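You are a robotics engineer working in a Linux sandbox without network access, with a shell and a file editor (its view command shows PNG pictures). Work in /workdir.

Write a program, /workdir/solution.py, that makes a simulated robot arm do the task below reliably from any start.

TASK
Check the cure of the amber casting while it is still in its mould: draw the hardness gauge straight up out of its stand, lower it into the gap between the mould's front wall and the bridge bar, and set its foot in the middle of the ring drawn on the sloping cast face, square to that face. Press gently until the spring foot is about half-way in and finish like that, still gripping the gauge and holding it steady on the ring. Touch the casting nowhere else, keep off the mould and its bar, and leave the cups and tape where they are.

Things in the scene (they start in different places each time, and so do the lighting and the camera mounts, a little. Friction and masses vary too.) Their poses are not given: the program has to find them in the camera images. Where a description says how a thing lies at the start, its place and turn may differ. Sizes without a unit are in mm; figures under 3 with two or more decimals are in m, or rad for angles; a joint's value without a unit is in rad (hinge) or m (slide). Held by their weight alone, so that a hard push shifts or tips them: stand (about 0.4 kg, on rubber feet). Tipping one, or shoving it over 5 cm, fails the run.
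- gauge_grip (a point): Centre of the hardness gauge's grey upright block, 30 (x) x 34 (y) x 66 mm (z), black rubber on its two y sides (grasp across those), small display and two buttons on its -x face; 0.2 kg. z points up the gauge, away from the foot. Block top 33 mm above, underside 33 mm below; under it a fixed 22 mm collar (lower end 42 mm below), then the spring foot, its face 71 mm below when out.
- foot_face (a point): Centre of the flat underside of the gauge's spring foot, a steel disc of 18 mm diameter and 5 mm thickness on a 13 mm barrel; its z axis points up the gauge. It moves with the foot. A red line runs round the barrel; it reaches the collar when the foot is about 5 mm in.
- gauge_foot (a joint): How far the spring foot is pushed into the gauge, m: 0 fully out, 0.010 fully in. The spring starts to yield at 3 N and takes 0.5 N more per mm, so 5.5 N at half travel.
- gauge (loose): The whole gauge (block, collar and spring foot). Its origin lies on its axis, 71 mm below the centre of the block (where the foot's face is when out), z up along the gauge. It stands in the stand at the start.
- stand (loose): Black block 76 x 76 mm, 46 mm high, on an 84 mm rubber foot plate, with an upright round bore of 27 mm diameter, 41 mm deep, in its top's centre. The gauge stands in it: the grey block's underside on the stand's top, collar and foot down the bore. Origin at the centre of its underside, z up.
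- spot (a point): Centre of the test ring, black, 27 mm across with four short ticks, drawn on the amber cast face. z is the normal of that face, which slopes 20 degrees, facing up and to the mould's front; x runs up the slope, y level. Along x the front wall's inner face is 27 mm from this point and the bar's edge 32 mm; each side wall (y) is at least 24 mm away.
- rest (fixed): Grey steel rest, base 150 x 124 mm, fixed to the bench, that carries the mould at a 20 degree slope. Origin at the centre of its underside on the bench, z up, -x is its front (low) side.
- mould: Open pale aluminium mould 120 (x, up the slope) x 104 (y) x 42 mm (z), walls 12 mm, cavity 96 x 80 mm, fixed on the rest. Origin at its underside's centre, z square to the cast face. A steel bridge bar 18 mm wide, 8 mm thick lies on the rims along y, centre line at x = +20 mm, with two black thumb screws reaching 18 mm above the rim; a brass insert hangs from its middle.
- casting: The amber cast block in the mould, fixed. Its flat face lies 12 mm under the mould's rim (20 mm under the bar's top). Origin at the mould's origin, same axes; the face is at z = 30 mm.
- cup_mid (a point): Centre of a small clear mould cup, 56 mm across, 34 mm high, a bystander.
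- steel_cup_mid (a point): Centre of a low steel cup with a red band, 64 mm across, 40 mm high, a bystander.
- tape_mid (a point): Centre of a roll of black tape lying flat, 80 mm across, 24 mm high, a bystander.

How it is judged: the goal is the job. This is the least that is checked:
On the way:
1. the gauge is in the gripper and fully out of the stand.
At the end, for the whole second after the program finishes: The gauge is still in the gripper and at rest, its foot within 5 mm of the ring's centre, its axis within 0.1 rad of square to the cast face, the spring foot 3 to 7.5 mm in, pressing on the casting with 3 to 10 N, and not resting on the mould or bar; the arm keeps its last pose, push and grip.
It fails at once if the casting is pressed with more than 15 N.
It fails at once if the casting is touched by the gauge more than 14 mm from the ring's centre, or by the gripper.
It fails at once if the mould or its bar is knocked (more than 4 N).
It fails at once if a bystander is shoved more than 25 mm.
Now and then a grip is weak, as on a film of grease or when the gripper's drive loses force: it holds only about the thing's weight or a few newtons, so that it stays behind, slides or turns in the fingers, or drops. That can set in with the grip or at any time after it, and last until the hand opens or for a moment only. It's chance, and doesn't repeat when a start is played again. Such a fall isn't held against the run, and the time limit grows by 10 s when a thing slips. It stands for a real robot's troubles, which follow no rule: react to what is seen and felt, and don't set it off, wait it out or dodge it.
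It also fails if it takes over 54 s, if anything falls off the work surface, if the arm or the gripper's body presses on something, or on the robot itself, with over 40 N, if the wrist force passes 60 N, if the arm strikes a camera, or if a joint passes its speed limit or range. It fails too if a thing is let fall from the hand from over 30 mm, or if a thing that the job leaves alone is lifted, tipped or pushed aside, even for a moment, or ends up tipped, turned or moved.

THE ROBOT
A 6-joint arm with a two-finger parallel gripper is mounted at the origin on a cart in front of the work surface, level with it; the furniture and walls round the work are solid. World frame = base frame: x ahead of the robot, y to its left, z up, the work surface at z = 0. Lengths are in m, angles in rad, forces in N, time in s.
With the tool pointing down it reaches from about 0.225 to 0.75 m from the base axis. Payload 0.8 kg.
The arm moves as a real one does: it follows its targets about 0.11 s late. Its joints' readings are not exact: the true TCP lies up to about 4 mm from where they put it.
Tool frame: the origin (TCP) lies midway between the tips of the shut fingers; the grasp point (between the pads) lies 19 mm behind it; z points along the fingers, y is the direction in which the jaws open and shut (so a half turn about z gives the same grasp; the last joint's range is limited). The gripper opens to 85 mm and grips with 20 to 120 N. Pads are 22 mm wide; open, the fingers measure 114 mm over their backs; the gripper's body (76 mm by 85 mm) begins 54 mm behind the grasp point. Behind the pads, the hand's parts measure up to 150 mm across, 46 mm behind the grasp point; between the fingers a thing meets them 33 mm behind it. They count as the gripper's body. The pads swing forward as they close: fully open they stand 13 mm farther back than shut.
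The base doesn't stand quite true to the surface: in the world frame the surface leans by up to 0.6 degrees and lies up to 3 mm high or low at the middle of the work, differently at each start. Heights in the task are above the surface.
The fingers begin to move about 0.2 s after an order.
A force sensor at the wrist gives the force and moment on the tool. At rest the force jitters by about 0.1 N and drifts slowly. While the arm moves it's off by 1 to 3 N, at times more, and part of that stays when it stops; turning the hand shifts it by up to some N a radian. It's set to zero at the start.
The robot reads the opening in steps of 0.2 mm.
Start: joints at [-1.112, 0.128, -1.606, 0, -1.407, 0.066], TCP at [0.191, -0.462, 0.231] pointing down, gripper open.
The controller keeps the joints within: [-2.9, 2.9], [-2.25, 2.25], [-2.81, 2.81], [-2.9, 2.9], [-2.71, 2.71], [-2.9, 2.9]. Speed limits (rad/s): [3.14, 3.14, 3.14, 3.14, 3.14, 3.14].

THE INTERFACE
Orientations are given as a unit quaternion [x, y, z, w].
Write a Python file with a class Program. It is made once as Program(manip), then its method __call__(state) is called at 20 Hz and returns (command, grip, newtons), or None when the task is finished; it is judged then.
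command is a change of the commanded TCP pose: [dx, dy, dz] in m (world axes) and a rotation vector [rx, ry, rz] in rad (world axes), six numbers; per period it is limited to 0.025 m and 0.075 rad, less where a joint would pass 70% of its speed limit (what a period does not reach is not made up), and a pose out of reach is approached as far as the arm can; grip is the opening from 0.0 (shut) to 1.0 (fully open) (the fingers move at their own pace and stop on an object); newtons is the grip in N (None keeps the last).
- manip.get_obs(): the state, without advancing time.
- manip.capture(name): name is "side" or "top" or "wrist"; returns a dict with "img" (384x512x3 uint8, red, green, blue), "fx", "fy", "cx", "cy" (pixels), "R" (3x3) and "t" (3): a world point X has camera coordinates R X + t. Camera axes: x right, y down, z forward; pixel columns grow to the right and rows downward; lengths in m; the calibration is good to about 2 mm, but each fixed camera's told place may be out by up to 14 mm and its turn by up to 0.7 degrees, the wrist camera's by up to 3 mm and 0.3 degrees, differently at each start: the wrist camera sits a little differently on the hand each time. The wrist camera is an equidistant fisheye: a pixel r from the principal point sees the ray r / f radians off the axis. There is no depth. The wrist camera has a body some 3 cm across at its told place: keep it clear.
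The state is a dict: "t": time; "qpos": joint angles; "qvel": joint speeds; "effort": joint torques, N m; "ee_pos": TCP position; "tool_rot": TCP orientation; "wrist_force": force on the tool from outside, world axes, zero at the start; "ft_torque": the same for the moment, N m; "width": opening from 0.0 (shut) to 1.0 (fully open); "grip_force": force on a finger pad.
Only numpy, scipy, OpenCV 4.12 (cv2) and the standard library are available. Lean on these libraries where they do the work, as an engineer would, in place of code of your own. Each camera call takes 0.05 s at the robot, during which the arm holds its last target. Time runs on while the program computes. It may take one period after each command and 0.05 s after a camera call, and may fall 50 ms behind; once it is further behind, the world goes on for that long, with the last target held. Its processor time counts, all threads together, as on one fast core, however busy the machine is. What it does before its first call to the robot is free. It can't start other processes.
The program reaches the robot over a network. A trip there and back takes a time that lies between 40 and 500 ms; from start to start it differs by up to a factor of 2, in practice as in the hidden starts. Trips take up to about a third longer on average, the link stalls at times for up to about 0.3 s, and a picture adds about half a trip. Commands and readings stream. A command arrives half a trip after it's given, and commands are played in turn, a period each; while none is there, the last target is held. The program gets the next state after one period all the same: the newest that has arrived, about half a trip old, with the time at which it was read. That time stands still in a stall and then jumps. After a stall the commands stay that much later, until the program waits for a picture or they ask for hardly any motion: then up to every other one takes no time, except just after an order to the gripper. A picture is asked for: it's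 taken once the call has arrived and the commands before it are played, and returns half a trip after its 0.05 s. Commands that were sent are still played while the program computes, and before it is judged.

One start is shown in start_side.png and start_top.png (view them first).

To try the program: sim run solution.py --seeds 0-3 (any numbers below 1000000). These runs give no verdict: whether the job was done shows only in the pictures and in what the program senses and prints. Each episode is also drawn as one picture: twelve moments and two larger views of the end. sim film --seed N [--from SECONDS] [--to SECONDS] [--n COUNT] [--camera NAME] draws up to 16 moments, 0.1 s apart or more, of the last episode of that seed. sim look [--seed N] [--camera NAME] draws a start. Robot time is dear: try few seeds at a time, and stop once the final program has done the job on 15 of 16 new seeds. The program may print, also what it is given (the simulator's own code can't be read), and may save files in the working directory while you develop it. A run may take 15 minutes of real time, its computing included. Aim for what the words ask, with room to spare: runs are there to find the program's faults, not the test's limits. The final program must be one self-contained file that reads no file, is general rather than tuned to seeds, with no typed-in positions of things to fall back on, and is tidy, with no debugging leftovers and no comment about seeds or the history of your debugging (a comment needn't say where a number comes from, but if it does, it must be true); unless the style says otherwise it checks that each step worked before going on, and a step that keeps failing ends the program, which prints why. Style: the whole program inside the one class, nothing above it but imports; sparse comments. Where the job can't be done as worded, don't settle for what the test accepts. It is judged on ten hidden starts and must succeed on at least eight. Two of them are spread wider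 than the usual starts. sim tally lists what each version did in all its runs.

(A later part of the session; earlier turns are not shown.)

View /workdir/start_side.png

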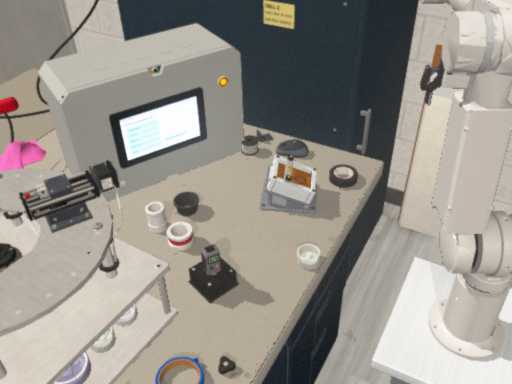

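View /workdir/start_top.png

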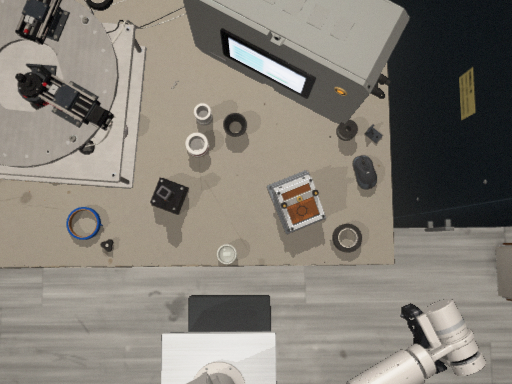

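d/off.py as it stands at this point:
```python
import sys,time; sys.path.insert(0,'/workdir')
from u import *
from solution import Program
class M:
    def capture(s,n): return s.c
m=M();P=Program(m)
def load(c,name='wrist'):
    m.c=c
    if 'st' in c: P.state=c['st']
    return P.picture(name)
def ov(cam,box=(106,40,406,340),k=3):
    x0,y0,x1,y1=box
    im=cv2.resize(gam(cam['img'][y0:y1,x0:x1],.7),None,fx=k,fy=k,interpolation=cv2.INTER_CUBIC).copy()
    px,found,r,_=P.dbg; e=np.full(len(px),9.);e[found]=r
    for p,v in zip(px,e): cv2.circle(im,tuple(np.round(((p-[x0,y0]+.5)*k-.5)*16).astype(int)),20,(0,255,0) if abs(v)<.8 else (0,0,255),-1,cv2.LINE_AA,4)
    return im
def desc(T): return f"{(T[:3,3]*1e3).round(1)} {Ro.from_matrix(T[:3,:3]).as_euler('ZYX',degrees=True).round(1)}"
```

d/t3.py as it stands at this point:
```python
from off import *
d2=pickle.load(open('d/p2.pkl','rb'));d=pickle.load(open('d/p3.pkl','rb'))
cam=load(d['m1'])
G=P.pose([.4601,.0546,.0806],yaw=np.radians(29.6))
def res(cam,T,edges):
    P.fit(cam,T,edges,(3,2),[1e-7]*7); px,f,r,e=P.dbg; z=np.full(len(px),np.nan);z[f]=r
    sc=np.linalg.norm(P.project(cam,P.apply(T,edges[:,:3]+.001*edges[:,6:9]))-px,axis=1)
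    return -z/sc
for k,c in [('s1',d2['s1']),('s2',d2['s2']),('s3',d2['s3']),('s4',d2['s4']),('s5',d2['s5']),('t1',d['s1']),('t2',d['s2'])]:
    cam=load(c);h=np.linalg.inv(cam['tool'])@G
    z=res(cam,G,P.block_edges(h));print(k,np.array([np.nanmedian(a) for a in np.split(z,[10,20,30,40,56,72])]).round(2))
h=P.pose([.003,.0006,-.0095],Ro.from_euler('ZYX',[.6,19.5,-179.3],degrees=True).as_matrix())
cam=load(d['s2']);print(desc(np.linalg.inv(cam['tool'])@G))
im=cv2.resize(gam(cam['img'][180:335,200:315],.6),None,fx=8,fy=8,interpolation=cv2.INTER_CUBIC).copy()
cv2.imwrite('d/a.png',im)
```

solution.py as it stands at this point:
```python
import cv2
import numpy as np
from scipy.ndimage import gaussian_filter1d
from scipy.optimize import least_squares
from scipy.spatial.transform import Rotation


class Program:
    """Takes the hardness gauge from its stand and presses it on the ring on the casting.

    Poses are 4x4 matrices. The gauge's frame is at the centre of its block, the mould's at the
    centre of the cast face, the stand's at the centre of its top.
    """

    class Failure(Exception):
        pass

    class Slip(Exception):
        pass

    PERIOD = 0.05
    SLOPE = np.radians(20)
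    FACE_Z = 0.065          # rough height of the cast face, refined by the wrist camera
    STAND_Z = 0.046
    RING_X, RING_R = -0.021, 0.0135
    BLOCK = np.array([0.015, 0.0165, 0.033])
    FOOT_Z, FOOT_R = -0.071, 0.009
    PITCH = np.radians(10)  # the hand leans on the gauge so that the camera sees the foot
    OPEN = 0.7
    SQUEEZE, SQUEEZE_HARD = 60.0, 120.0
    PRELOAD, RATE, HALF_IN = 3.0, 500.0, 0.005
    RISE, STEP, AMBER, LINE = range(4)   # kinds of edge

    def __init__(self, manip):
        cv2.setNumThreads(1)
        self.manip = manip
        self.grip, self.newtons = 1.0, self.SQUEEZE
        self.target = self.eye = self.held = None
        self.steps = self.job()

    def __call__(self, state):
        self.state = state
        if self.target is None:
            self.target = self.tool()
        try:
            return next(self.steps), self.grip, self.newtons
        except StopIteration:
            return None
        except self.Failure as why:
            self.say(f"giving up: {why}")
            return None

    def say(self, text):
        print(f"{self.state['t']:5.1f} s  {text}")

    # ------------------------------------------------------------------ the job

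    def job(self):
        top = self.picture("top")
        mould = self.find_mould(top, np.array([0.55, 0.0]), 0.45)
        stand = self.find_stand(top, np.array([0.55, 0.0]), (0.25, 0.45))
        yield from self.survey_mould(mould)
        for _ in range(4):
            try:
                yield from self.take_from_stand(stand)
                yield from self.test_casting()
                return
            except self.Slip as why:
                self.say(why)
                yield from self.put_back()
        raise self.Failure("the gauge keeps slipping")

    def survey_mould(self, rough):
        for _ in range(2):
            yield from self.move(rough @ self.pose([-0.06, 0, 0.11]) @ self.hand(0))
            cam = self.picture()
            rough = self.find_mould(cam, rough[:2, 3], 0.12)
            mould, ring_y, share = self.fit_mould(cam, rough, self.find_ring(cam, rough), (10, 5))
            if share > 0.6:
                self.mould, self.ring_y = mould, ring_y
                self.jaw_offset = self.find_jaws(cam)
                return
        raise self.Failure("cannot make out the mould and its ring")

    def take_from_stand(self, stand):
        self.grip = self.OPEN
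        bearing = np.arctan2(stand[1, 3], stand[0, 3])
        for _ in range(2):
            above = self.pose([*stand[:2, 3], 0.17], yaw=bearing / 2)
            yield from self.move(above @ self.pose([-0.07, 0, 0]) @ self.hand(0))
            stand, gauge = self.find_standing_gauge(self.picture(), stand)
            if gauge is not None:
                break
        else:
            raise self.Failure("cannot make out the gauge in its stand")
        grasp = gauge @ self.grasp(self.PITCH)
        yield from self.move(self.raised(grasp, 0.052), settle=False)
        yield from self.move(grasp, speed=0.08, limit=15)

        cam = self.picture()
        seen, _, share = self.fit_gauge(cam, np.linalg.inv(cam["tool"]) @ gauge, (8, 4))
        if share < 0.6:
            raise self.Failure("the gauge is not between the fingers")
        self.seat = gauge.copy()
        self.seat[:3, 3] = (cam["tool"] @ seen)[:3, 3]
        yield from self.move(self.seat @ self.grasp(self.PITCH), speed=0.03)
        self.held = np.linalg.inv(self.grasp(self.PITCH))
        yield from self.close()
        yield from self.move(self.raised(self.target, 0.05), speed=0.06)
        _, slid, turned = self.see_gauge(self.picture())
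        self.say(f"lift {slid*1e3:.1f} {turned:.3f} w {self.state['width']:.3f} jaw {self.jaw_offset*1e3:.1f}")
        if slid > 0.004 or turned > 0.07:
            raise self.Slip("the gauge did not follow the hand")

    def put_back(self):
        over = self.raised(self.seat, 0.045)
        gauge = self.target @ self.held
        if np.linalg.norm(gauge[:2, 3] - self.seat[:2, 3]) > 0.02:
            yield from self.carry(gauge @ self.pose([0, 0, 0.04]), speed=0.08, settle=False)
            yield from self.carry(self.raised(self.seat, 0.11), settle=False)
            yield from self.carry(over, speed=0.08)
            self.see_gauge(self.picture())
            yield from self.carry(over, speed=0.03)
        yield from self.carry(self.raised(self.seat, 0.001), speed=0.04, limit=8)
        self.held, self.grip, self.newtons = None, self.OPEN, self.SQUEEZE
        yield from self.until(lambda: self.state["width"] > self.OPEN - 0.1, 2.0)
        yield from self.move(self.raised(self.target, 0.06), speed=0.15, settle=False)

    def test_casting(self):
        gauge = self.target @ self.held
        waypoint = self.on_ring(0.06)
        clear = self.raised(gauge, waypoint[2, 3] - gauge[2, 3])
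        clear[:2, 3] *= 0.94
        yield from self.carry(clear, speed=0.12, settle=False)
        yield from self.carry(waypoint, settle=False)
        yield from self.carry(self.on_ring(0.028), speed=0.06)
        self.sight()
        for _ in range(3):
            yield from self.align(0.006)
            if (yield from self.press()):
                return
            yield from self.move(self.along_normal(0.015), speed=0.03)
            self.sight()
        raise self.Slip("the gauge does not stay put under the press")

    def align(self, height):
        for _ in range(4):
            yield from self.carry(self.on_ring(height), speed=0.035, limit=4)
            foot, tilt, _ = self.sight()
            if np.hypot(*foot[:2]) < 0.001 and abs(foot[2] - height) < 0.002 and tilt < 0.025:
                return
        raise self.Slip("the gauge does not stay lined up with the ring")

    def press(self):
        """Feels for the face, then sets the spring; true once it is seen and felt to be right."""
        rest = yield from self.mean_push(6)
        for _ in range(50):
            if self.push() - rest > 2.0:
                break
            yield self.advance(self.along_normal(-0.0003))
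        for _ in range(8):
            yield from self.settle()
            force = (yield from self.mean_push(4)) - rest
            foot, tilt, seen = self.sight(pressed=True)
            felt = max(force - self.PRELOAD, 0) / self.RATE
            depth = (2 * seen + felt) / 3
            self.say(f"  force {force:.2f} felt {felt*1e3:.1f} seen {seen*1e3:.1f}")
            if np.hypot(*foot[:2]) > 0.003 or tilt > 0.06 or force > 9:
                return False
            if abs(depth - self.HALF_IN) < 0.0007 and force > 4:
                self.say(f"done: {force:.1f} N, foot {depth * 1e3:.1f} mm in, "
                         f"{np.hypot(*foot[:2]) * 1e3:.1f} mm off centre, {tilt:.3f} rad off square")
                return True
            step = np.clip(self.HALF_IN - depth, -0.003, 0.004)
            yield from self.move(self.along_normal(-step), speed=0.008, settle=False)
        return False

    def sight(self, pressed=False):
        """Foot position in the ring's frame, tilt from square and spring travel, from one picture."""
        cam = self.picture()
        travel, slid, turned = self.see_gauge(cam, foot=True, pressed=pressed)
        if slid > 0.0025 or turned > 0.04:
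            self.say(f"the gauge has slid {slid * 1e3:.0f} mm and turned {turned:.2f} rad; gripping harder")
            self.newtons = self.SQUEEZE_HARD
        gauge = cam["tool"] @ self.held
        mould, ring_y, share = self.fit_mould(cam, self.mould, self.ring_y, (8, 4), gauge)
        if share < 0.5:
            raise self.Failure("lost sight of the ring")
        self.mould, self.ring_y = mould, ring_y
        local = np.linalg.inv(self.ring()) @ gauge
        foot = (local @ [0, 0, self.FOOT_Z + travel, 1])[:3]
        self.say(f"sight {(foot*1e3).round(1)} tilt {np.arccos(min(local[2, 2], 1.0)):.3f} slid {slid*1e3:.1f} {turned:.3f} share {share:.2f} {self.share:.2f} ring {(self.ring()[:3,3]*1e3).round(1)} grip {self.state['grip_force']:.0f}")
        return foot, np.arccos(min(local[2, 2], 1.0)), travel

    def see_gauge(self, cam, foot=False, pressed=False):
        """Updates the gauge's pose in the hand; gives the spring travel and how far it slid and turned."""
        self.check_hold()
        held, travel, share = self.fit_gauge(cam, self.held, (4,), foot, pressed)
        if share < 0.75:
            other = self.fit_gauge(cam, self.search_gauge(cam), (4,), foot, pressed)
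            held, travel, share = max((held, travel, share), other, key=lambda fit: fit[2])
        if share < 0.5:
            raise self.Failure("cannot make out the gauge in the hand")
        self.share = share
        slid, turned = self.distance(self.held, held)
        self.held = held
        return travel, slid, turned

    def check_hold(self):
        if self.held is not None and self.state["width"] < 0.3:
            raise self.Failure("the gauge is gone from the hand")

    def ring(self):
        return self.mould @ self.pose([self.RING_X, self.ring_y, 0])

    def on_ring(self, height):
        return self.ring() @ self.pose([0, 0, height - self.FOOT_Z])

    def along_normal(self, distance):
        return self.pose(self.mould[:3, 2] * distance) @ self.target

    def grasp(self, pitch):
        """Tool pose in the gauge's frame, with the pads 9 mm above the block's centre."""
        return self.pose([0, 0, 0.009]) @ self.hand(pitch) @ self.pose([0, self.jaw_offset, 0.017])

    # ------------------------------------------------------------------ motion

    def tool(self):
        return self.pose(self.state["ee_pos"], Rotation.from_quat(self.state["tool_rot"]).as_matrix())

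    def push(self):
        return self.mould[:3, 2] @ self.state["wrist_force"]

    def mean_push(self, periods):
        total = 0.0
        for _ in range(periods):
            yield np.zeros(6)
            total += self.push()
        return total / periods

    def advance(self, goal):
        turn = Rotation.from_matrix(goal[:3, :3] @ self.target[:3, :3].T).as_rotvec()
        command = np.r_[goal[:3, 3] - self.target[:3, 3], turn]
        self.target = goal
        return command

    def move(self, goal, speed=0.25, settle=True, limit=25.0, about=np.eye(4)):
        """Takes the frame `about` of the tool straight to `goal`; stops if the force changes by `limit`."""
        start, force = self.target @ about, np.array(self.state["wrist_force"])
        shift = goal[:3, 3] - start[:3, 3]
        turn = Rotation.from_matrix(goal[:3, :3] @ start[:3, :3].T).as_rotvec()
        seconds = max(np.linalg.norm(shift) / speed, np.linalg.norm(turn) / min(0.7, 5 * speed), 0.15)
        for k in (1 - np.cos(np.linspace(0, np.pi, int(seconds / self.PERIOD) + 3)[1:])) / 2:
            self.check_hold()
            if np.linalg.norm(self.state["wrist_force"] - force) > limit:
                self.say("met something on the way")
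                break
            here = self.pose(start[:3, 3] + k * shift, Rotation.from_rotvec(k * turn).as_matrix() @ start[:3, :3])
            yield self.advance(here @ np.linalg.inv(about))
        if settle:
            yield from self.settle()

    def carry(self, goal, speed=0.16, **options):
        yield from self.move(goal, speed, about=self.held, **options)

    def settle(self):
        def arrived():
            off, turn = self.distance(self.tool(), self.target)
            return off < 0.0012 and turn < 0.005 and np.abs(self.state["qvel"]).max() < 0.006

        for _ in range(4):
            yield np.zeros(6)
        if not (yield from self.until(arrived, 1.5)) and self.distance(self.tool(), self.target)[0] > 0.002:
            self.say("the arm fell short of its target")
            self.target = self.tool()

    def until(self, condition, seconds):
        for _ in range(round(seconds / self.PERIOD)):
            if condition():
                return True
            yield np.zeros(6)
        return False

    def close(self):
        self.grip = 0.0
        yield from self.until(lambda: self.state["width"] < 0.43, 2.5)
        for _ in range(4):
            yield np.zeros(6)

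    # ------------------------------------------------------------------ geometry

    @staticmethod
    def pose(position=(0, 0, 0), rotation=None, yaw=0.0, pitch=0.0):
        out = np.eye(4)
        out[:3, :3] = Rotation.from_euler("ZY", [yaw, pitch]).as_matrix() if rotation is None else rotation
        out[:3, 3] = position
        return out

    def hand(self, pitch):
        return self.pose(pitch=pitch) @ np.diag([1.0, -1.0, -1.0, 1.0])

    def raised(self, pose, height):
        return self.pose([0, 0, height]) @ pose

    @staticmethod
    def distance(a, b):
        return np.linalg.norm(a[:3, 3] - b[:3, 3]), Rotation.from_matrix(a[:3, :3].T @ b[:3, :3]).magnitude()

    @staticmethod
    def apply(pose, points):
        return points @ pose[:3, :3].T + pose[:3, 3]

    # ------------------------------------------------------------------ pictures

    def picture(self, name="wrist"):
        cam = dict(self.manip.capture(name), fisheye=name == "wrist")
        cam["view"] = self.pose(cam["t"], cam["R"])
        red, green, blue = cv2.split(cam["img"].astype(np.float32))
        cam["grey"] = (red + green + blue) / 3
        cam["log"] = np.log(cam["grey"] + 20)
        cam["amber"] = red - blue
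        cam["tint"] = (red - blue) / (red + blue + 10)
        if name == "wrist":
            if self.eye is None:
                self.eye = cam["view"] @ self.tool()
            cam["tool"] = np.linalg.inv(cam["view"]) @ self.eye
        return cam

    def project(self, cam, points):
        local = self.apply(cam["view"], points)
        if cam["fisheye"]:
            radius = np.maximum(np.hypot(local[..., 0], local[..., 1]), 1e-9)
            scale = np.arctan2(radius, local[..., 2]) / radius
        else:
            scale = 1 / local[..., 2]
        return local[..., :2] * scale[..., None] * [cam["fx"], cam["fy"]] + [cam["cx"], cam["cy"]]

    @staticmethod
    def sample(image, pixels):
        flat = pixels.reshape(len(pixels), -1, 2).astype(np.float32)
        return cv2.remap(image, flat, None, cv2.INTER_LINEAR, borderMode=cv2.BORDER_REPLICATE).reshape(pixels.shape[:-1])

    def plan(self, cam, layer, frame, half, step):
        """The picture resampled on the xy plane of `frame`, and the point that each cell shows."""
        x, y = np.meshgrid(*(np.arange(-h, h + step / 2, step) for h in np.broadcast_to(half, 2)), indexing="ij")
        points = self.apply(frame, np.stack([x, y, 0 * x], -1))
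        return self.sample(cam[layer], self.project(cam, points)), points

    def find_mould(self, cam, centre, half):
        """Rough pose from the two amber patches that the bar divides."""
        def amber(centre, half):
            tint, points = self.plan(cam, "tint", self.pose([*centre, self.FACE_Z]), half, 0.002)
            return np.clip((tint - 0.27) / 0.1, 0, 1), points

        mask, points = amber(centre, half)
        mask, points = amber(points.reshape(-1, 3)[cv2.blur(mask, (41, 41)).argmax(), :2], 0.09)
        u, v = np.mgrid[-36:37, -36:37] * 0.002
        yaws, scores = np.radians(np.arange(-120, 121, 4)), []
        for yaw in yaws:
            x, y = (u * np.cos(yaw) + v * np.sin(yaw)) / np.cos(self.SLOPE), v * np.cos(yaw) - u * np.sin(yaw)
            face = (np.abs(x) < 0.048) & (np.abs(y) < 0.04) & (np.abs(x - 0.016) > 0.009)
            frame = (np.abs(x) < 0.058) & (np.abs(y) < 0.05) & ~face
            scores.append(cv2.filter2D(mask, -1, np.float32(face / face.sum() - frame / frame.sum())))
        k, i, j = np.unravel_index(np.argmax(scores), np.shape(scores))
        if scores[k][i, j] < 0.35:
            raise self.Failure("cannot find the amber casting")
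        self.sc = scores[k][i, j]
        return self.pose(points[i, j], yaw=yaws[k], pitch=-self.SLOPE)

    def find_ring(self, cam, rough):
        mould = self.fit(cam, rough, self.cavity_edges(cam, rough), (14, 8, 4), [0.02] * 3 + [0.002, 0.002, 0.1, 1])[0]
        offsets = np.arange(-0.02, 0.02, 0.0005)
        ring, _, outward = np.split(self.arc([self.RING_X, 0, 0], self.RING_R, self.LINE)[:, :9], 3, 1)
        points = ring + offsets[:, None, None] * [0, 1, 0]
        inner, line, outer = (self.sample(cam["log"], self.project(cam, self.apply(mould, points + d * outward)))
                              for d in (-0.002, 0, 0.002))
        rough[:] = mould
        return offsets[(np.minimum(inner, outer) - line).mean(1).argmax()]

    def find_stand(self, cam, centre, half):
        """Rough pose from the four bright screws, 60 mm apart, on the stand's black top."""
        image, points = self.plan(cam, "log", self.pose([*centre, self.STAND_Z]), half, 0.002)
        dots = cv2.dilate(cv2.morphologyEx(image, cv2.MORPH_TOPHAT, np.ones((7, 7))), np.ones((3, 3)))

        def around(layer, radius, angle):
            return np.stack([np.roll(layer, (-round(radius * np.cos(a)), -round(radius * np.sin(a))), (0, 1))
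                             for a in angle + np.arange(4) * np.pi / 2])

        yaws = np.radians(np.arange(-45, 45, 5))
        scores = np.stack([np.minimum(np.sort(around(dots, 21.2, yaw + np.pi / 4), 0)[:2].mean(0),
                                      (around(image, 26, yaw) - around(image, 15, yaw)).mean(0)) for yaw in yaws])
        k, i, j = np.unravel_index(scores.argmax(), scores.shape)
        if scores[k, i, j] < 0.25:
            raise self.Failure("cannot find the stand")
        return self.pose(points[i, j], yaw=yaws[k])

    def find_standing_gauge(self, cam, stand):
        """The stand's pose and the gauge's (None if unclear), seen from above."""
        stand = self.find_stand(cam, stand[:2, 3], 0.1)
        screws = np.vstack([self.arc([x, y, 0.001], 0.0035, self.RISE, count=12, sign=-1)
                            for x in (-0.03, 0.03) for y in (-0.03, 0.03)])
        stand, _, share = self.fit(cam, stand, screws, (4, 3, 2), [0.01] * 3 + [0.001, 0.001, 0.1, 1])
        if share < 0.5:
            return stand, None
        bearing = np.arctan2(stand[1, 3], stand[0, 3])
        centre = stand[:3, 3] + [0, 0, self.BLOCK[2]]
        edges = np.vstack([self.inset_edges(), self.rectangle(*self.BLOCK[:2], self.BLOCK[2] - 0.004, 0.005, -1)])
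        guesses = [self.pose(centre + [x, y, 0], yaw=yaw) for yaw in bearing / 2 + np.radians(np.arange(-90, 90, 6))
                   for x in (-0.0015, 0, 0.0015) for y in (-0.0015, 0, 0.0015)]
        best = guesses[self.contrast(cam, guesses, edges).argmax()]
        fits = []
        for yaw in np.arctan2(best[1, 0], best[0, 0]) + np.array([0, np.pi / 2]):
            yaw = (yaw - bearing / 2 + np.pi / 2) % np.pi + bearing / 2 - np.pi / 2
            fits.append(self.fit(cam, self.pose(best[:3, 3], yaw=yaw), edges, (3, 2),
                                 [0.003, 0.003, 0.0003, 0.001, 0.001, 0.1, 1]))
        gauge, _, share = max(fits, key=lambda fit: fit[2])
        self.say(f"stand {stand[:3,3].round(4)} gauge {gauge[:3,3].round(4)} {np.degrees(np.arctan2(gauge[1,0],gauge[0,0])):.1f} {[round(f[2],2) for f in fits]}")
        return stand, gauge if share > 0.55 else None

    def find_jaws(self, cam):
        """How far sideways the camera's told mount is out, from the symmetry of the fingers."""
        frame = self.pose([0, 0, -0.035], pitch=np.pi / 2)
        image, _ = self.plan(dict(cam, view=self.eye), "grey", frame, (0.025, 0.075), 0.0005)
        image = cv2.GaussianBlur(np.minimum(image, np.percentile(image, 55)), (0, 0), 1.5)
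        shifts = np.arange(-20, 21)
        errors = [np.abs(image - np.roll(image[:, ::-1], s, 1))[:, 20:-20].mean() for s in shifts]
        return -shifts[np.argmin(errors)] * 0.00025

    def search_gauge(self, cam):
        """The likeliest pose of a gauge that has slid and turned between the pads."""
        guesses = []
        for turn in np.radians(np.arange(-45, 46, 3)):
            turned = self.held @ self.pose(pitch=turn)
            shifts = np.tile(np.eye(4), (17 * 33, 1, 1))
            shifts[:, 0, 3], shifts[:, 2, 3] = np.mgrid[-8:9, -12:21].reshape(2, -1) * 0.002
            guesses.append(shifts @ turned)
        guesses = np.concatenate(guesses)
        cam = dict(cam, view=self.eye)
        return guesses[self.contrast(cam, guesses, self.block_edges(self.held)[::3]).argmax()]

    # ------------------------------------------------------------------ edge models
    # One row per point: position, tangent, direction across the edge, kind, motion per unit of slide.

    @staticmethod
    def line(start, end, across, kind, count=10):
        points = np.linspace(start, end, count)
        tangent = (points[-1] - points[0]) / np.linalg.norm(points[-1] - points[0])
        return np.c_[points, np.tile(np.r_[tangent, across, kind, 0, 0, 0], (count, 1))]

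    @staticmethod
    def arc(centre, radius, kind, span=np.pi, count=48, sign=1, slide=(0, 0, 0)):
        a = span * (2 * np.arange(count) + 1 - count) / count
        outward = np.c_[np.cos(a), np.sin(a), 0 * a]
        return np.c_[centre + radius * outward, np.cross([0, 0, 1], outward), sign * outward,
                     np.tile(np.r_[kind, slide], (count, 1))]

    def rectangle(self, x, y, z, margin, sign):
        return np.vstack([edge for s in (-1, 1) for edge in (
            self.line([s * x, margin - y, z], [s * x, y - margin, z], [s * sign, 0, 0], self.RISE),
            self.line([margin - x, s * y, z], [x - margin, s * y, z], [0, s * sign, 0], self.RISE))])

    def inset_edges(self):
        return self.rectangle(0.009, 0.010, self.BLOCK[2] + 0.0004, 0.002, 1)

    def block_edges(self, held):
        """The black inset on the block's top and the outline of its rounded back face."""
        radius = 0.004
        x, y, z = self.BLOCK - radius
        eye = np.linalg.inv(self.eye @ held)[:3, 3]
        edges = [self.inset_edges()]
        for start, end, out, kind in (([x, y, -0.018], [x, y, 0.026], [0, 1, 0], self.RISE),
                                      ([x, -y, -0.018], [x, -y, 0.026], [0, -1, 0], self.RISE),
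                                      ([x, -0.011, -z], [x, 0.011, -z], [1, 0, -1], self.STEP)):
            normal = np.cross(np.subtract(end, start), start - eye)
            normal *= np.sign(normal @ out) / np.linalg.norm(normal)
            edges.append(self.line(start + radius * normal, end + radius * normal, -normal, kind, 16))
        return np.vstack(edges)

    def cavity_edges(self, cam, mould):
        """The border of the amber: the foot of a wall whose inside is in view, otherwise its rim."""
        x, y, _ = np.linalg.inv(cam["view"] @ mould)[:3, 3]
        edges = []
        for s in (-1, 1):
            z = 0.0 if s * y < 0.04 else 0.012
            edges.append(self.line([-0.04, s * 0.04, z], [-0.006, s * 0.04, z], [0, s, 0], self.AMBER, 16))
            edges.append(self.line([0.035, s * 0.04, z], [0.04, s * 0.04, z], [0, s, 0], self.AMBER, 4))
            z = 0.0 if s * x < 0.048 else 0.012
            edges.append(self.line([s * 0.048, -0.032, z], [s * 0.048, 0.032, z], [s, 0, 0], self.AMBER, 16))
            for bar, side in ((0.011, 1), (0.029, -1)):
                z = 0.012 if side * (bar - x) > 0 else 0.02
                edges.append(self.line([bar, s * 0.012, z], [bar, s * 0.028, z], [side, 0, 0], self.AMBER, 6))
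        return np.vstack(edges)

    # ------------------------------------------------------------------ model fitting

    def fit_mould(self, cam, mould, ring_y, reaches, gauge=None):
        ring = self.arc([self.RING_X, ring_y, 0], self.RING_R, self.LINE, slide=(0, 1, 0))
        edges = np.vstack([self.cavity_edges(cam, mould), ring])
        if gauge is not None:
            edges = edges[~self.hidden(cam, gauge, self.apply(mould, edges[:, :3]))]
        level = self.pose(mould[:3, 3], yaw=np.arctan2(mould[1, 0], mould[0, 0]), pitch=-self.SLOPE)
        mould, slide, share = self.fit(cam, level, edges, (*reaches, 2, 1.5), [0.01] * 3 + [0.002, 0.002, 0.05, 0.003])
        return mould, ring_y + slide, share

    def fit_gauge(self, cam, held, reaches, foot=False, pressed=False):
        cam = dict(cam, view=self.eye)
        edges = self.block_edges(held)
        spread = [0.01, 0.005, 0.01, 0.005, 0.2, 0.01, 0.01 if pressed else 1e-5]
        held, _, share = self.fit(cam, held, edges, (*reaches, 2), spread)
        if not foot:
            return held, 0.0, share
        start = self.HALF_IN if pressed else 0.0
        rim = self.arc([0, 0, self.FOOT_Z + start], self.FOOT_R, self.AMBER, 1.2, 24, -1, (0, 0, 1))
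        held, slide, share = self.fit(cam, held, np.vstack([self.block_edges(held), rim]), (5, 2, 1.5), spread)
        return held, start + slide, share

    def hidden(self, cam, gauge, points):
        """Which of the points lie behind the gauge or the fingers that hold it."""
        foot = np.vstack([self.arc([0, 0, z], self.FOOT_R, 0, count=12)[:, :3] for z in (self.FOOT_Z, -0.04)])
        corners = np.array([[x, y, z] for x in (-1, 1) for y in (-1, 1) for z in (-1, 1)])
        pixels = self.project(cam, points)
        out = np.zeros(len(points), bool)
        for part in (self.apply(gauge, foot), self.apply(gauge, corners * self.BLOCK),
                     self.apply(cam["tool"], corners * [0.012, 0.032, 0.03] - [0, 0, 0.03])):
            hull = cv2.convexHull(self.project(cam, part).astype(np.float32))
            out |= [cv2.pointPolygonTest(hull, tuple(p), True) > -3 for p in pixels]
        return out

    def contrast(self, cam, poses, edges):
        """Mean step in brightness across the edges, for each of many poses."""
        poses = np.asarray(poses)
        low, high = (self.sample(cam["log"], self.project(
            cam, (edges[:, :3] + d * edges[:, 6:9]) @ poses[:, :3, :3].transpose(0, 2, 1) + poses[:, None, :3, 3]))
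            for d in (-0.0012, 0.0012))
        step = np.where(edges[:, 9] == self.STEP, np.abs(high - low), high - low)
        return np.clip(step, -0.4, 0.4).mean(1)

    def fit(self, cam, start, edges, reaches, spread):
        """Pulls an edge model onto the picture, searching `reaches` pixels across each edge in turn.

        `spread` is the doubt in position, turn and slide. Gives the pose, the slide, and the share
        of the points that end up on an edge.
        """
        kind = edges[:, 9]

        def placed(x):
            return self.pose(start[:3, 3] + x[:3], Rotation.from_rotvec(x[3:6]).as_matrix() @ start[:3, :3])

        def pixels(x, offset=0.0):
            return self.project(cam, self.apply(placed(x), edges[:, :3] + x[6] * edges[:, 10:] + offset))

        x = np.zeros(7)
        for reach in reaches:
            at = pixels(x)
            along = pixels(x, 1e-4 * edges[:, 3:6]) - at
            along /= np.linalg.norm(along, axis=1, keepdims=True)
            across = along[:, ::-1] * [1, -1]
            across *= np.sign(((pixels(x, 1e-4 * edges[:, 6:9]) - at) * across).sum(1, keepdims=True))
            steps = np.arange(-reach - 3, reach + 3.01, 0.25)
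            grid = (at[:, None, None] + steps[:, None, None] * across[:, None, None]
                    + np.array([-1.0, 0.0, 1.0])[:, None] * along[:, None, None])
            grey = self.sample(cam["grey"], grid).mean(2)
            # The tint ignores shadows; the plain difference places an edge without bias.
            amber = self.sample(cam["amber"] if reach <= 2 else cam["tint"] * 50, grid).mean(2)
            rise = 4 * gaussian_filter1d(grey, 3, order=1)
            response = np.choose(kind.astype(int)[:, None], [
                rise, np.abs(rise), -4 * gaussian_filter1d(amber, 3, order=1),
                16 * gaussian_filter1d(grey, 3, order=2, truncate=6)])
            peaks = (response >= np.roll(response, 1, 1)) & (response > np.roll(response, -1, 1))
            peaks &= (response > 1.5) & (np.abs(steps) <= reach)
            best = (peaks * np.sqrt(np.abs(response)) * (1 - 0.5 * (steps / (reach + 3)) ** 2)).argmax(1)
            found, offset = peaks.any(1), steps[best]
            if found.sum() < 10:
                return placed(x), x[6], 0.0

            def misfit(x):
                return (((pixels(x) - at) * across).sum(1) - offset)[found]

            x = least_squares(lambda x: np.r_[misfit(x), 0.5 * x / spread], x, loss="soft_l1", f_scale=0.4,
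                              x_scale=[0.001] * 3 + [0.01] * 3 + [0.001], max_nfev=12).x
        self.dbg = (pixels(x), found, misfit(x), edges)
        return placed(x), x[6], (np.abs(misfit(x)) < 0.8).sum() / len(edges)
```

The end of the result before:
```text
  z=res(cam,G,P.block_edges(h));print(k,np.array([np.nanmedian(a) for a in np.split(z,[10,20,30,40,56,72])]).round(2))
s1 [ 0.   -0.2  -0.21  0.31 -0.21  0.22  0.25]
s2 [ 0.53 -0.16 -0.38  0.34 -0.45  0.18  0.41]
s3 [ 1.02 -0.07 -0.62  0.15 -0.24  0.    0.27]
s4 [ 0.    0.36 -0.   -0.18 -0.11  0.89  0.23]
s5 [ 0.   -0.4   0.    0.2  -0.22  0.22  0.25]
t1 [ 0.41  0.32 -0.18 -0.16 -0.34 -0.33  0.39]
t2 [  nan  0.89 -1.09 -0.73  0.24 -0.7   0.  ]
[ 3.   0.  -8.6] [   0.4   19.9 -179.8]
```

```bash
cd /workdir; sed -i 's/radius = 0.004$/radius = self.ROUND/; s/self.BLOCK\[2\] + 0.0004, 0.002/self.INSET_Z, 0.002/; s/^    FOOT_Z, FOOT_R/    ROUND, INSET_Z = 0.004, 0.0334\n    FOOT_Z, FOOT_R/' solution.py
cat > d/t3.py <<'E'
from off import *
d2=pickle.load(open('d/p2.pkl','rb'));d=pickle.load(open('d/p3.pkl','rb'))
cam=load(d['m1'])
G=P.pose([.4601,.0546,.0812],yaw=np.radians(29.6))
C={k:load(c) for k,c in [('s3',d2['s3']),('t2',d['s2']),('s6',d['s6']),('s7',d['s7'])]}
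for w in (.0165,.017):
 for r in (.003,.004,.005):
  for iz in (.0334,.034):
    P.BLOCK=np.array([.015,w,.033]);P.ROUND=r;P.INSET_Z=iz;o=[]
    for k in('s3','t2'):
        cam=C[k];h,_,sh=P.fit_gauge(cam,np.linalg.inv(cam['tool'])@G,(4,));o.append(desc(np.linalg.inv(G)@cam['tool']@h)+f' {np.abs(P.dbg[2]).mean():.2f}')
    for k in('s6','s7'):
        h2,tr,sh=P.fit_gauge(C[k],h,(4,),True,True);o.append(f'{tr*1e3:.1f} {np.abs(P.dbg[2]).mean():.2f}')
    print(w,r,iz,' | '.join(o))
E
python3 d/t3.py
```

```text
0.0165 0.003 0.0334 [-0.   0.1  0.5] [-0.7  0.3  0.4] 0.32 | [ 0.2 -0.4  1.1] [-0.3  1.2  0.7] 0.36 | -3.8 0.24 | -3.6 0.23
0.0165 0.003 0.034 [-0.2  0.1 -0.1] [-0.6  0.6  0.4] 0.36 | [ 0.1 -0.4  0.4] [-0.2  1.3  0.7] 0.42 | -4.5 0.21 | -4.2 0.21
0.0165 0.004 0.0334 [0.5 0.1 1. ] [-0.5  0.1  0.5] 0.31 | [ 0.9 -0.4  1.4] [-0.3  1.   0.6] 0.38 | -2.4 0.24 | -2.3 0.23
0.0165 0.004 0.034 [0.4 0.1 0.3] [-0.5  0.3  0.5] 0.35 | [ 0.8 -0.5  0.8] [-0.2  1.1  0.6] 0.46 | -3.2 0.21 | -3.1 0.22
0.0165 0.005 0.0334 [1.1 0.1 1.4] [-0.5 -0.2  0.7] 0.32 | [ 1.8 -0.5  1.8] [-0.1  0.7  0.5] 0.50 | -1.2 0.27 | -1.2 0.25
0.0165 0.005 0.034 [1.  0.1 1. ] [-0.3  0.1  0.7] 0.38 | [ 1.7 -0.5  1.1] [-0.2  0.6  0.6] 0.51 | -1.9 0.25 | -1.8 0.23
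0.017 0.003 0.0334 [-1.4  0.4 -1.3] [0.1 0.  0.2] 0.44 | [-1.2 -0.5 -0.2] [-0.4  0.5  0.6] 0.52 | -3.1 0.49 | -2.9 0.47
0.017 0.003 0.034 [-1.4  0.4 -1.7] [0.2 0.3 0.3] 0.39 | [-1.4 -0.4 -0.7] [-0.4  0.9  0.6] 0.45 | -3.8 0.44 | -3.5 0.42
0.017 0.004 0.0334 [-0.9  0.4 -0.9] [ 0.3 -0.3  0.3] 0.43 | [-0.6 -0.5  0. ] [-0.4  0.2  0.6] 0.46 | -2.0 0.46 | -1.6 0.43
0.017 0.004 0.034 [-1.   0.4 -1.5] [0.1 0.  0.5] 0.41 | [-0.9 -0.5 -0.5] [-0.4  0.6  0.7] 0.39 | -2.5 0.40 | -2.3 0.39
0.017 0.005 0.0334 [-0.4  0.4 -0.5] [ 0.1 -0.4  0.6] 0.39 | [-0.1 -0.5  0.3] [-0.4 -0.1  0.6] 0.40 | -0.6 0.39 | -0.4 0.39
0.017 0.005 0.034 [-0.5  0.5 -1. ] [ 0.1 -0.1  0.7] 0.40 | [-0.2 -0.5 -0.2] [-0.5  0.4  0.6] 0.37 | -1.3 0.36 | -1.1 0.37
```

```bash
cd /workdir; python3 - <<'E'
s=open('solution.py').read()
s=s.replace("0.015, 0.0165, 0.033","0.015, 0.0168, 0.033").replace("ROUND, INSET_Z = 0.004","ROUND, INSET_Z = 0.005")
s=s.replace("0.01, 0.01 if pressed else 1e-5]","0.01, 0.01]")
s=s.replace("""        foot = (local @ [0, 0, self.FOOT_Z + travel, 1])[:3]
""","""        foot = (local @ [0, 0, self.FOOT_Z + travel, 1])[:3]
        if pressed:
            ray = np.linalg.inv(cam["view"] @ self.ring())[:3, 3] - foot
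            self.say(f"  raw z {foot[2]*1e3:.1f}")
            foot -= ray * foot[2] / ray[2]
        else:
            self.foot_out = travel
""").replace("return foot, np.arccos(min(local[2, 2], 1.0)), travel","return foot, np.arccos(min(local[2, 2], 1.0)), travel - self.foot_out").replace("grip {self.state['grip_force']:.0f}","grip {self.state['grip_force']:.0f} tr {travel*1e3:.1f}")
s=s.replace("""            for bar, side in ((0.011, 1), (0.029, -1)):
                z = 0.012 if side * (bar - x) > 0 else 0.02
                edges.append(self.line([bar, s * 0.012, z], [bar, s * 0.028, z], [side, 0, 0], self.AMBER, 6))
""","""            z = 0.012 if x < 0.011 else 0.02
            edges.append(self.line([0.011, s * 0.012, z], [0.011, s * 0.028, z], [1, 0, 0], self.AMBER, 6))
""")
open('solution.py','w').write(s)
E
cat > d/wrap.txt <<'E'


import pickle, time
Base = Program
class Program(Base):
    def __init__(self, manip):
        self.shots, self.log = [], []
        super().__init__(manip)
    def picture(self, name="wrist"):
        cam = super().picture(name)
        self.shots.append(dict({k: cam[k] for k in ("img","fx","fy","cx","cy","R","t")}, name=name, st=self.state, held=self.held))
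        return cam
    def __call__(self, state):
        try:
            out = super().__call__(state)
        except Exception:
            import traceback; print(traceback.format_exc()); out = None
        self.log.append(dict(state, target=self.target))
        if out is None:
            name = f"/workdir/d/run_{int(time.time()*100)%10**8}.pkl"
            pickle.dump(dict(shots=self.shots, log=self.log), open(name, "wb")); print(name)
        return out
E
cat solution.py d/wrap.txt > dev.py; sim run dev.py --seeds 0-2
```

```text
seed 0: ran (17.37 s, 0.26 s of it while the program computed)
  peaks (forces smoothed over 0.04 s; joint_speed as a share of its limit): {'wrist_N': 3.49, 'joint_speed': 0.27}
  printed:
      4.1 s  stand [0.4598 0.0563 0.0477] gauge [0.4601 0.0557 0.0801] 29.2 [np.float64(1.0), np.float64(0.42)]
      8.6 s  lift 0.7 0.009 w 0.390 jaw -1.0
     11.8 s  sight [-0.5  0.4 26.5] tilt 0.003 slid 0.2 0.005 share 1.00 0.99 ring [ 540.7 -211.1   61. ] grip 60 tr -1.4
     12.9 s  sight [ 0.  -0.2  5. ] tilt 0.002 slid 0.0 0.003 share 0.94 0.99 ring [ 540.6 -211.2   61.3] grip 60 tr -0.8
     14.8 s    raw z 1.5
     14.8 s  sight [-0.6 -0.1  0. ] tilt 0.003 slid 0.1 0.005 share 0.94 0.98 ring [ 540.6 -211.3   61.3] grip 60 tr 1.2
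     14.8 s    force 3.73 felt 1.5 seen 2.0
     15.9 s    raw z 1.3
     15.9 s  sight [-0.5 -0.1  0. ] tilt 0.005 slid 0.0 0.003 share 0.91 0.98 ring [ 540.5 -211.3   61.4] grip 61 tr 4.2
     15.9 s    force 5.31 felt 4.6 seen 5.0
     15.9 s  done: 5.3 N, foot 4.9 mm in, 0.5 mm off centre, 0.005 rad off square
    /workdir/d/run_21361372.pkl
seed 1: ran (17.42 s, 0.23 s of it while the program computed)
  peaks (forces smoothed over 0.04 s; joint_speed as a share of its limit): {'wrist_N': 4.21, 'joint_speed': 0.54}
  printed:
      4.7 s  stand [0.4654 0.0553 0.0446] gauge [0.4663 0.0551 0.0754] 6.2 [np.float64(0.9), np.float64(0.31)]
      8.5 s  lift 1.1 0.018 w 0.390 jaw 2.0
     11.8 s  sight [-0.  -0.  26.6] tilt 0.000 slid 0.4 0.005 share 0.99 0.98 ring [ 540.3 -186.9   60.1] grip 60 tr -0.6
     12.8 s  sight [ 0.3 -0.1  6. ] tilt 0.003 slid 0.1 0.002 share 0.98 0.98 ring [ 540.2 -186.9   60.3] grip 60 tr -0.5
     14.9 s    raw z -0.4
     14.9 s  sight [ 0.5 -0.5  0. ] tilt 0.004 slid 0.1 0.004 share 0.99 0.99 ring [ 540.2 -186.9   60.4] grip 60 tr 0.7
     14.9 s    force 3.35 felt 0.7 seen 1.2
     16.0 s    raw z -0.5
     16.0 s  sight [ 0.5 -0.5  0. ] tilt 0.006 slid 0.1 0.001 share 0.98 0.98 ring [ 540.2 -187.    60.4] grip 60 tr 4.6
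     16.0 s    force 5.29 felt 4.6 seen 5.1
     16.0 s  done: 5.3 N, foot 4.9 mm in, 0.7 mm off centre, 0.006 rad off square
    /workdir/d/run_21361383.pkl
seed 2: ran (17.41 s, 0.24 s of it while the program computed)
  peaks (forces smoothed over 0.04 s; joint_speed as a share of its limit): {'wrist_N': 3.52, 'joint_speed': 0.37}
  printed:
      4.3 s  stand [0.5245 0.1593 0.0448] gauge [0.5244 0.1589 0.0762] 0.3 [np.float64(0.91), np.float64(0.26)]
      8.1 s  lift 0.9 0.007 w 0.390 jaw -0.2
     11.9 s  sight [-0.   0.1 27.4] tilt 0.004 slid 0.5 0.007 share 0.96 1.00 ring [ 530.9 -191.8   57.6] grip 60 tr 0.3
     12.9 s  sight [-0.3 -0.3  5.5] tilt 0.002 slid 0.1 0.005 share 0.95 0.96 ring [ 530.9 -191.8   57.8] grip 60 tr -0.7
     14.9 s    raw z 0.4
     14.9 s  sight [ 0.3 -0.3  0. ] tilt 0.001 slid 0.3 0.002 share 0.93 0.98 ring [ 530.8 -191.8   58. ] grip 60 tr 1.0
     14.9 s    force 3.39 felt 0.8 seen 1.8
     16.0 s    raw z 0.1
     16.0 s  sight [ 0.4 -0.3  0. ] tilt 0.001 slid 0.1 0.002 share 0.93 0.98 ring [ 530.8 -191.8   58. ] grip 60 tr 4.5
     16.0 s    force 5.58 felt 5.2 seen 5.2
     16.0 s  done: 5.6 N, foot 5.2 mm in, 0.5 mm off centre, 0.001 rad off square
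    /workdir/d/run_21361477.pkl
seed 0 drawn, picture: /workdir/pics/film_6_0.png
seed 1 drawn, picture: /workdir/pics/film_6_1.png
seed 2 drawn, picture: /workdir/pics/film_6_2.png
3 run
```

View /workdir/pics/film_6_1.png

```bash
cd /workdir; sim run dev.py --seeds 3-10 | grep -v "raw z"
```

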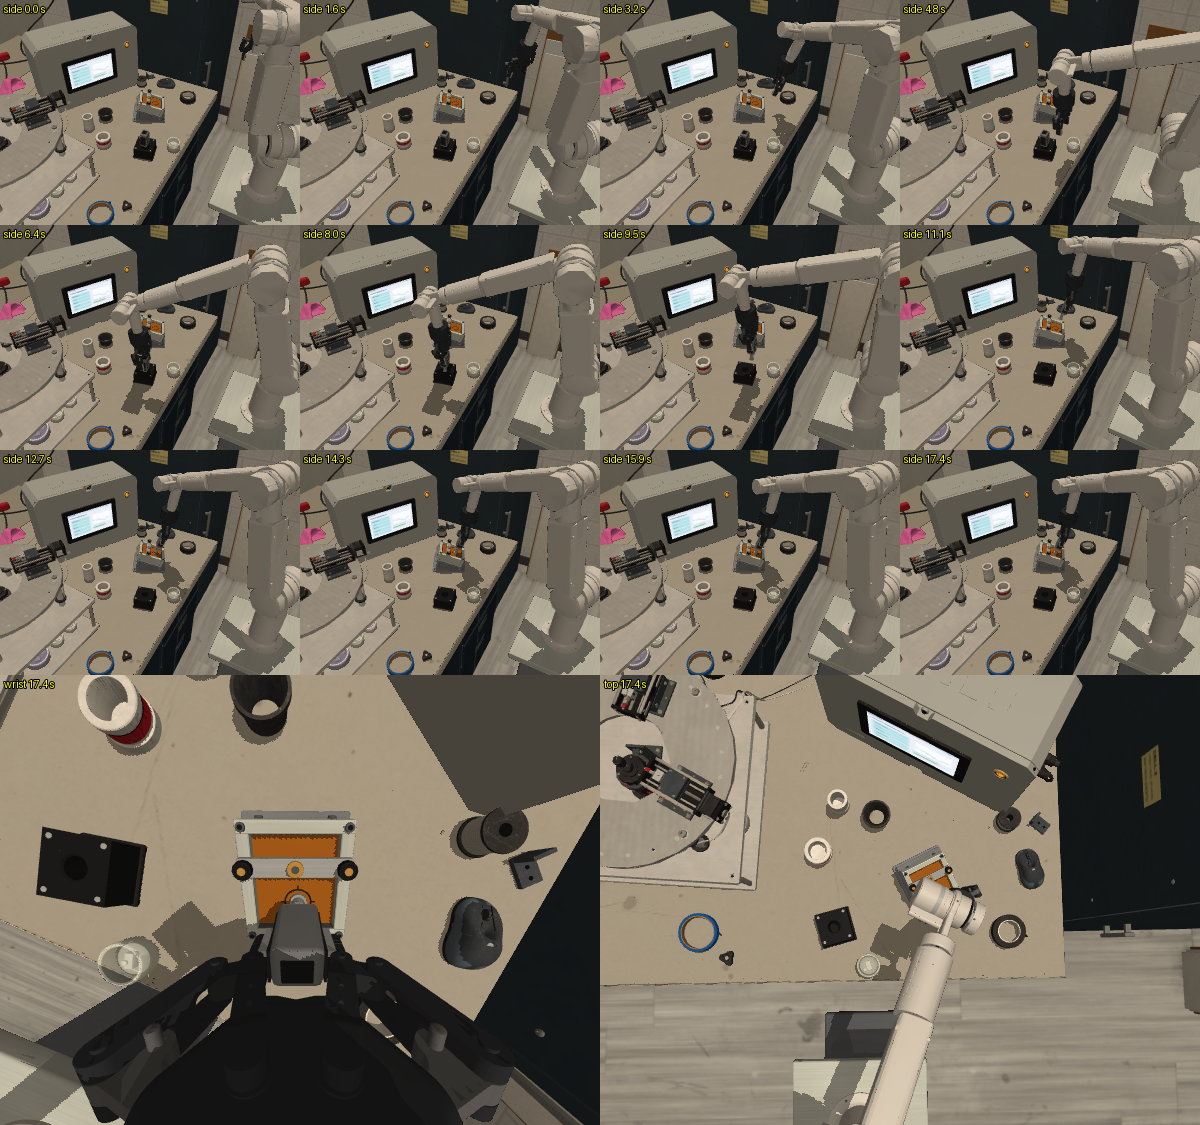

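```text
seed 3: ran (19.25 s, 0.54 s of it while the program computed)
  peaks (forces smoothed over 0.04 s; joint_speed as a share of its limit): {'wrist_N': 3.49, 'joint_speed': 0.4}
  printed:
      4.5 s  stand [0.5188 0.1466 0.0427] gauge [0.5185 0.1465 0.0719] 4.7 [np.float64(0.75), np.float64(0.44)]
      8.4 s  lift 0.3 0.004 w 0.390 jaw -0.2
     12.3 s  the gauge has slid 1 mm and turned 0.07 rad; gripping harder
     12.3 s  sight [-5.8  0.5  6.6] tilt 0.047 slid 1.4 0.066 share 0.95 0.61 ring [ 451.3 -203.4   57.5] grip 66 tr -20.8
     13.6 s  the gauge has slid 8 mm and turned 0.07 rad; gripping harder
     13.6 s  sight [ 4.7 -0.5 -2.8] tilt 0.048 slid 7.5 0.065 share 0.96 0.84 ring [ 451.2 -203.5   57.6] grip 121 tr -1.9
     14.3 s  met something on the way
     14.6 s  sight [-0.4  0.1  5.1] tilt 0.001 slid 0.1 0.004 share 0.95 0.96 ring [ 451.3 -203.4   57.4] grip 120 tr -0.7
     16.8 s  sight [-0.2 -0.3  0. ] tilt 0.000 slid 0.1 0.002 share 0.93 0.97 ring [ 451.3 -203.4   57.4] grip 121 tr 1.8
     16.8 s    force 4.06 felt 2.1 seen 2.5
     17.8 s  sight [-0.2  0.   0. ] tilt 0.005 slid 0.1 0.005 share 0.97 0.94 ring [ 451.3 -203.5   57.5] grip 121 tr 5.2
     17.8 s    force 5.36 felt 4.7 seen 5.9
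     17.8 s  done: 5.4 N, foot 5.5 mm in, 0.2 mm off centre, 0.005 rad off square
    /workdir/d/run_21365585.pkl
seed 4: ran (7.8 s, 0.25 s of it while the program computed)
  peaks (forces smoothed over 0.04 s; joint_speed as a share of its limit): {'wrist_N': 1.7, 'joint_speed': 0.29}
  printed:
      4.2 s  stand [0.4866 0.1721 0.0439] gauge [0.4875 0.1722 0.0732] 45.8 [np.float64(0.91), np.float64(0.36)]
      6.3 s  giving up: the gauge is not between the fingers
    /workdir/d/run_21363895.pkl
seed 5: ran (17.55 s, 0.24 s of it while the program computed)
  peaks (forces smoothed over 0.04 s; joint_speed as a share of its limit): {'wrist_N': 3.61, 'joint_speed': 0.34}
  printed:
      4.2 s  stand [0.4234 0.166  0.0438] gauge [0.4235 0.1655 0.0737] 27.0 [np.float64(0.89), np.float64(0.12)]
      8.5 s  lift 0.5 0.008 w 0.390 jaw -0.8
     11.7 s  sight [ 0.7  0.3 28.7] tilt 0.007 slid 0.2 0.011 share 0.99 1.00 ring [501.1 -58.1  58.5] grip 60 tr 0.4
     12.8 s  sight [-0.3  0.1  6.1] tilt 0.002 slid 0.0 0.002 share 0.92 0.96 ring [501.  -58.2  58.4] grip 60 tr -0.2
     14.9 s  sight [-0.6 -0.   0. ] tilt 0.002 slid 0.1 0.007 share 0.92 1.00 ring [501.  -58.2  58.7] grip 60 tr 1.9
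     14.9 s    force 3.92 felt 1.8 seen 2.0
     16.0 s  sight [-0.6 -0.   0. ] tilt 0.001 slid 0.0 0.005 share 0.90 0.97 ring [501.  -58.2  58.8] grip 60 tr 5.0
     16.0 s    force 5.22 felt 4.4 seen 5.2
     16.0 s  done: 5.2 N, foot 4.9 mm in, 0.6 mm off centre, 0.001 rad off square
    /workdir/d/run_21365360.pkl
seed 6: ran (26.02 s, 0.38 s of it while the program computed)
  peaks (forces smoothed over 0.04 s; joint_speed as a share of its limit): {'wrist_N': 3.4, 'joint_speed': 0.31}
  printed:
      4.4 s  stand [0.4129 0.1379 0.0497] gauge [0.4138 0.1378 0.0794] -10.1 [np.float64(0.91), np.float64(0.31)]
      8.7 s  lift 30.9 0.022 w 0.374 jaw -0.8
      8.7 s  the gauge did not follow the hand
     11.8 s  stand [0.4129 0.1379 0.0496] gauge [0.415  0.1369 0.0793] -10.0 [np.float64(0.91), np.float64(0.45)]
     16.3 s  lift 0.9 0.018 w 0.390 jaw -0.8
     20.0 s  sight [-0.  -0.1 27.9] tilt 0.005 slid 0.3 0.004 share 1.00 0.99 ring [ 507.7 -166.    65. ] grip 60 tr 0.3
     21.2 s  sight [-0.3 -0.3  5.9] tilt 0.001 slid 0.1 0.004 share 0.94 0.98 ring [ 507.7 -166.1   64.8] grip 60 tr -0.5
     23.5 s  sight [ 0.7 -0.4  0. ] tilt 0.006 slid 0.0 0.004 share 0.98 0.96 ring [ 507.7 -166.1   64.9] grip 60 tr 1.4
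     23.5 s    force 4.10 felt 2.2 seen 2.0
     24.5 s  sight [ 0.5 -0.4  0. ] tilt 0.004 slid 0.1 0.002 share 0.92 0.98 ring [ 507.6 -166.1   65. ] grip 60 tr 4.5
     24.5 s    force 5.24 felt 4.5 seen 5.1
     24.5 s  done: 5.2 N, foot 4.9 mm in, 0.6 mm off centre, 0.004 rad off square
    /workdir/d/run_21368509.pkl
seed 7: ran (17.49 s, 0.27 s of it while the program computed)
  peaks (forces smoothed over 0.04 s; joint_speed as a share of its limit): {'wrist_N': 3.45, 'joint_speed': 0.36}
  printed:
      4.3 s  stand [0.4341 0.0533 0.0463] gauge [0.4341 0.0529 0.0758] -10.2 [np.float64(0.94), np.float64(0.48)]
      8.4 s  lift 0.7 0.009 w 0.390 jaw 1.0
     11.7 s  sight [ 0.6  0.1 28.5] tilt 0.006 slid 0.3 0.005 share 0.98 0.95 ring [ 575.7 -173.9   60.4] grip 60 tr 0.5
     12.8 s  sight [-0.3 -0.3  6.3] tilt 0.003 slid 0.2 0.004 share 0.97 0.95 ring [ 575.7 -174.    60.7] grip 60 tr 0.1
     14.9 s  sight [-0.7 -0.2  0. ] tilt 0.001 slid 0.1 0.002 share 0.96 0.93 ring [ 575.7 -174.    60.7] grip 60 tr 1.8
     14.9 s    force 3.52 felt 1.0 seen 1.7
     16.0 s  sight [-0.6 -0.2  0. ] tilt 0.001 slid 0.1 0.001 share 0.93 0.98 ring [ 575.7 -174.    60.8] grip 60 tr 5.1
     16.0 s    force 5.77 felt 5.5 seen 5.0
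     16.0 s  done: 5.8 N, foot 5.2 mm in, 0.6 mm off centre, 0.001 rad off square
    /workdir/d/run_21366599.pkl
seed 8: ran (18.72 s, 0.26 s of it while the program computed)
  peaks (forces smoothed over 0.04 s; joint_speed as a share of its limit): {'wrist_N': 3.96, 'joint_speed': 0.45}
  printed:
      5.1 s  stand [0.5683 0.1541 0.0431] gauge [0.5687 0.1544 0.073 ] -0.1 [np.float64(0.82), np.float64(0.3)]
      8.9 s  lift 0.5 0.013 w 0.390 jaw 1.2
     13.1 s  sight [-0.2  0.4 26.9] tilt 0.004 slid 0.1 0.004 share 0.98 0.99 ring [ 408.8 -152.6   60.7] grip 60 tr -1.1
     14.1 s  sight [ 0.  -0.1  5. ] tilt 0.002 slid 0.1 0.002 share 0.97 0.98 ring [ 408.8 -152.6   61.1] grip 60 tr -0.8
     16.2 s  sight [ 0.3 -0.3  0. ] tilt 0.003 slid 0.1 0.002 share 0.94 0.98 ring [ 408.8 -152.6   61.2] grip 60 tr 0.4
     16.2 s    force 3.85 felt 1.7 seen 1.2
     17.3 s  sight [ 0.2 -0.3 -0. ] tilt 0.002 slid 0.0 0.002 share 0.90 0.98 ring [ 408.8 -152.6   61.1] grip 60 tr 4.1
     17.3 s    force 5.97 felt 5.9 seen 4.9
     17.3 s  done: 6.0 N, foot 5.2 mm in, 0.3 mm off centre, 0.002 rad off square
    /workdir/d/run_21368179.pkl
seed 9: ran (17.83 s, 0.28 s of it while the program computed)
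  peaks (forces smoothed over 0.04 s; joint_speed as a share of its limit): {'wrist_N': 3.6, 'joint_speed': 0.45}
  printed:
      4.6 s  stand [0.5296 0.0862 0.043 ] gauge [0.5297 0.0865 0.0728] 21.6 [np.float64(0.98), np.float64(0.6)]
      8.8 s  lift 0.4 0.012 w 0.390 jaw -1.2
     12.0 s  sight [-0.8  0.2 26.5] tilt 0.002 slid 0.4 0.002 share 1.00 0.98 ring [ 517.2 -156.1   60.4] grip 60 tr -0.6
     13.2 s  sight [-0.2  0.2  5.1] tilt 0.002 slid 0.1 0.001 share 0.97 0.97 ring [ 517.1 -156.2   60.6] grip 60 tr -0.8
     15.3 s  sight [ 0.4 -0.   0. ] tilt 0.005 slid 0.1 0.002 share 0.99 0.99 ring [ 517.  -156.2   60.6] grip 61 tr 1.0
     15.3 s    force 3.93 felt 1.9 seen 1.8
     16.3 s  sight [ 0.4 -0.   0. ] tilt 0.003 slid 0.0 0.002 share 0.99 0.98 ring [ 517.1 -156.2   60.7] grip 61 tr 4.0
     16.3 s    force 5.57 felt 5.1 seen 4.8
     16.3 s  done: 5.6 N, foot 4.9 mm in, 0.4 mm off centre, 0.003 rad off square
    /workdir/d/run_21368320.pkl
seed 10: ran (18.7 s, 0.25 s of it while the program computed)
  peaks (forces smoothed over 0.04 s; joint_speed as a share of its limit): {'wrist_N': 3.95, 'joint_speed': 0.3}
  printed:
      4.4 s  stand [0.4353 0.2232 0.0455] gauge [0.4359 0.2229 0.0776] 33.8 [np.float64(0.96), np.float64(0.44)]
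      8.7 s  lift 0.9 0.017 w 0.390 jaw 2.0
     13.1 s  sight [ 0.8  0.2 27.1] tilt 0.004 slid 0.2 0.003 share 1.00 1.00 ring [ 493.5 -223.    59.4] grip 60 tr -0.3
     14.2 s  sight [ 0.4 -0.   5.9] tilt 0.003 slid 0.2 0.001 share 0.96 0.97 ring [ 493.4 -223.1   59.7] grip 60 tr -0.3
     16.2 s  sight [ 0.4 -0.1  0. ] tilt 0.003 slid 0.1 0.003 share 0.92 0.99 ring [ 493.4 -223.1   59.8] grip 60 tr 0.9
     16.2 s    force 3.92 felt 1.8 seen 1.2
     17.2 s  sight [ 0.3 -0.2  0. ] tilt 0.004 slid 0.0 0.002 share 0.92 0.99 ring [ 493.4 -223.1   59.7] grip 60 tr 5.0
     17.2 s    force 6.14 felt 6.3 seen 5.3
     17.2 s  done: 6.1 N, foot 5.6 mm in, 0.3 mm off centre, 0.004 rad off square
    /workdir/d/run_21369044.pkl
seed 3 drawn, picture: /workdir/pics/film_14_3.png
seed 4 drawn, picture: /workdir/pics/film_14_4.png
seed 5 drawn, picture: /workdir/pics/film_14_5.png
seed 6 drawn, picture: /workdir/pics/film_14_6.png
seed 7 drawn, picture: /workdir/pics/film_14_7.png
seed 8 drawn, picture: /workdir/pics/film_14_8.png
seed 9 drawn, picture: /workdir/pics/film_14_9.png
seed 10 drawn, picture: /workdir/pics/film_14_10.png
8 run
```

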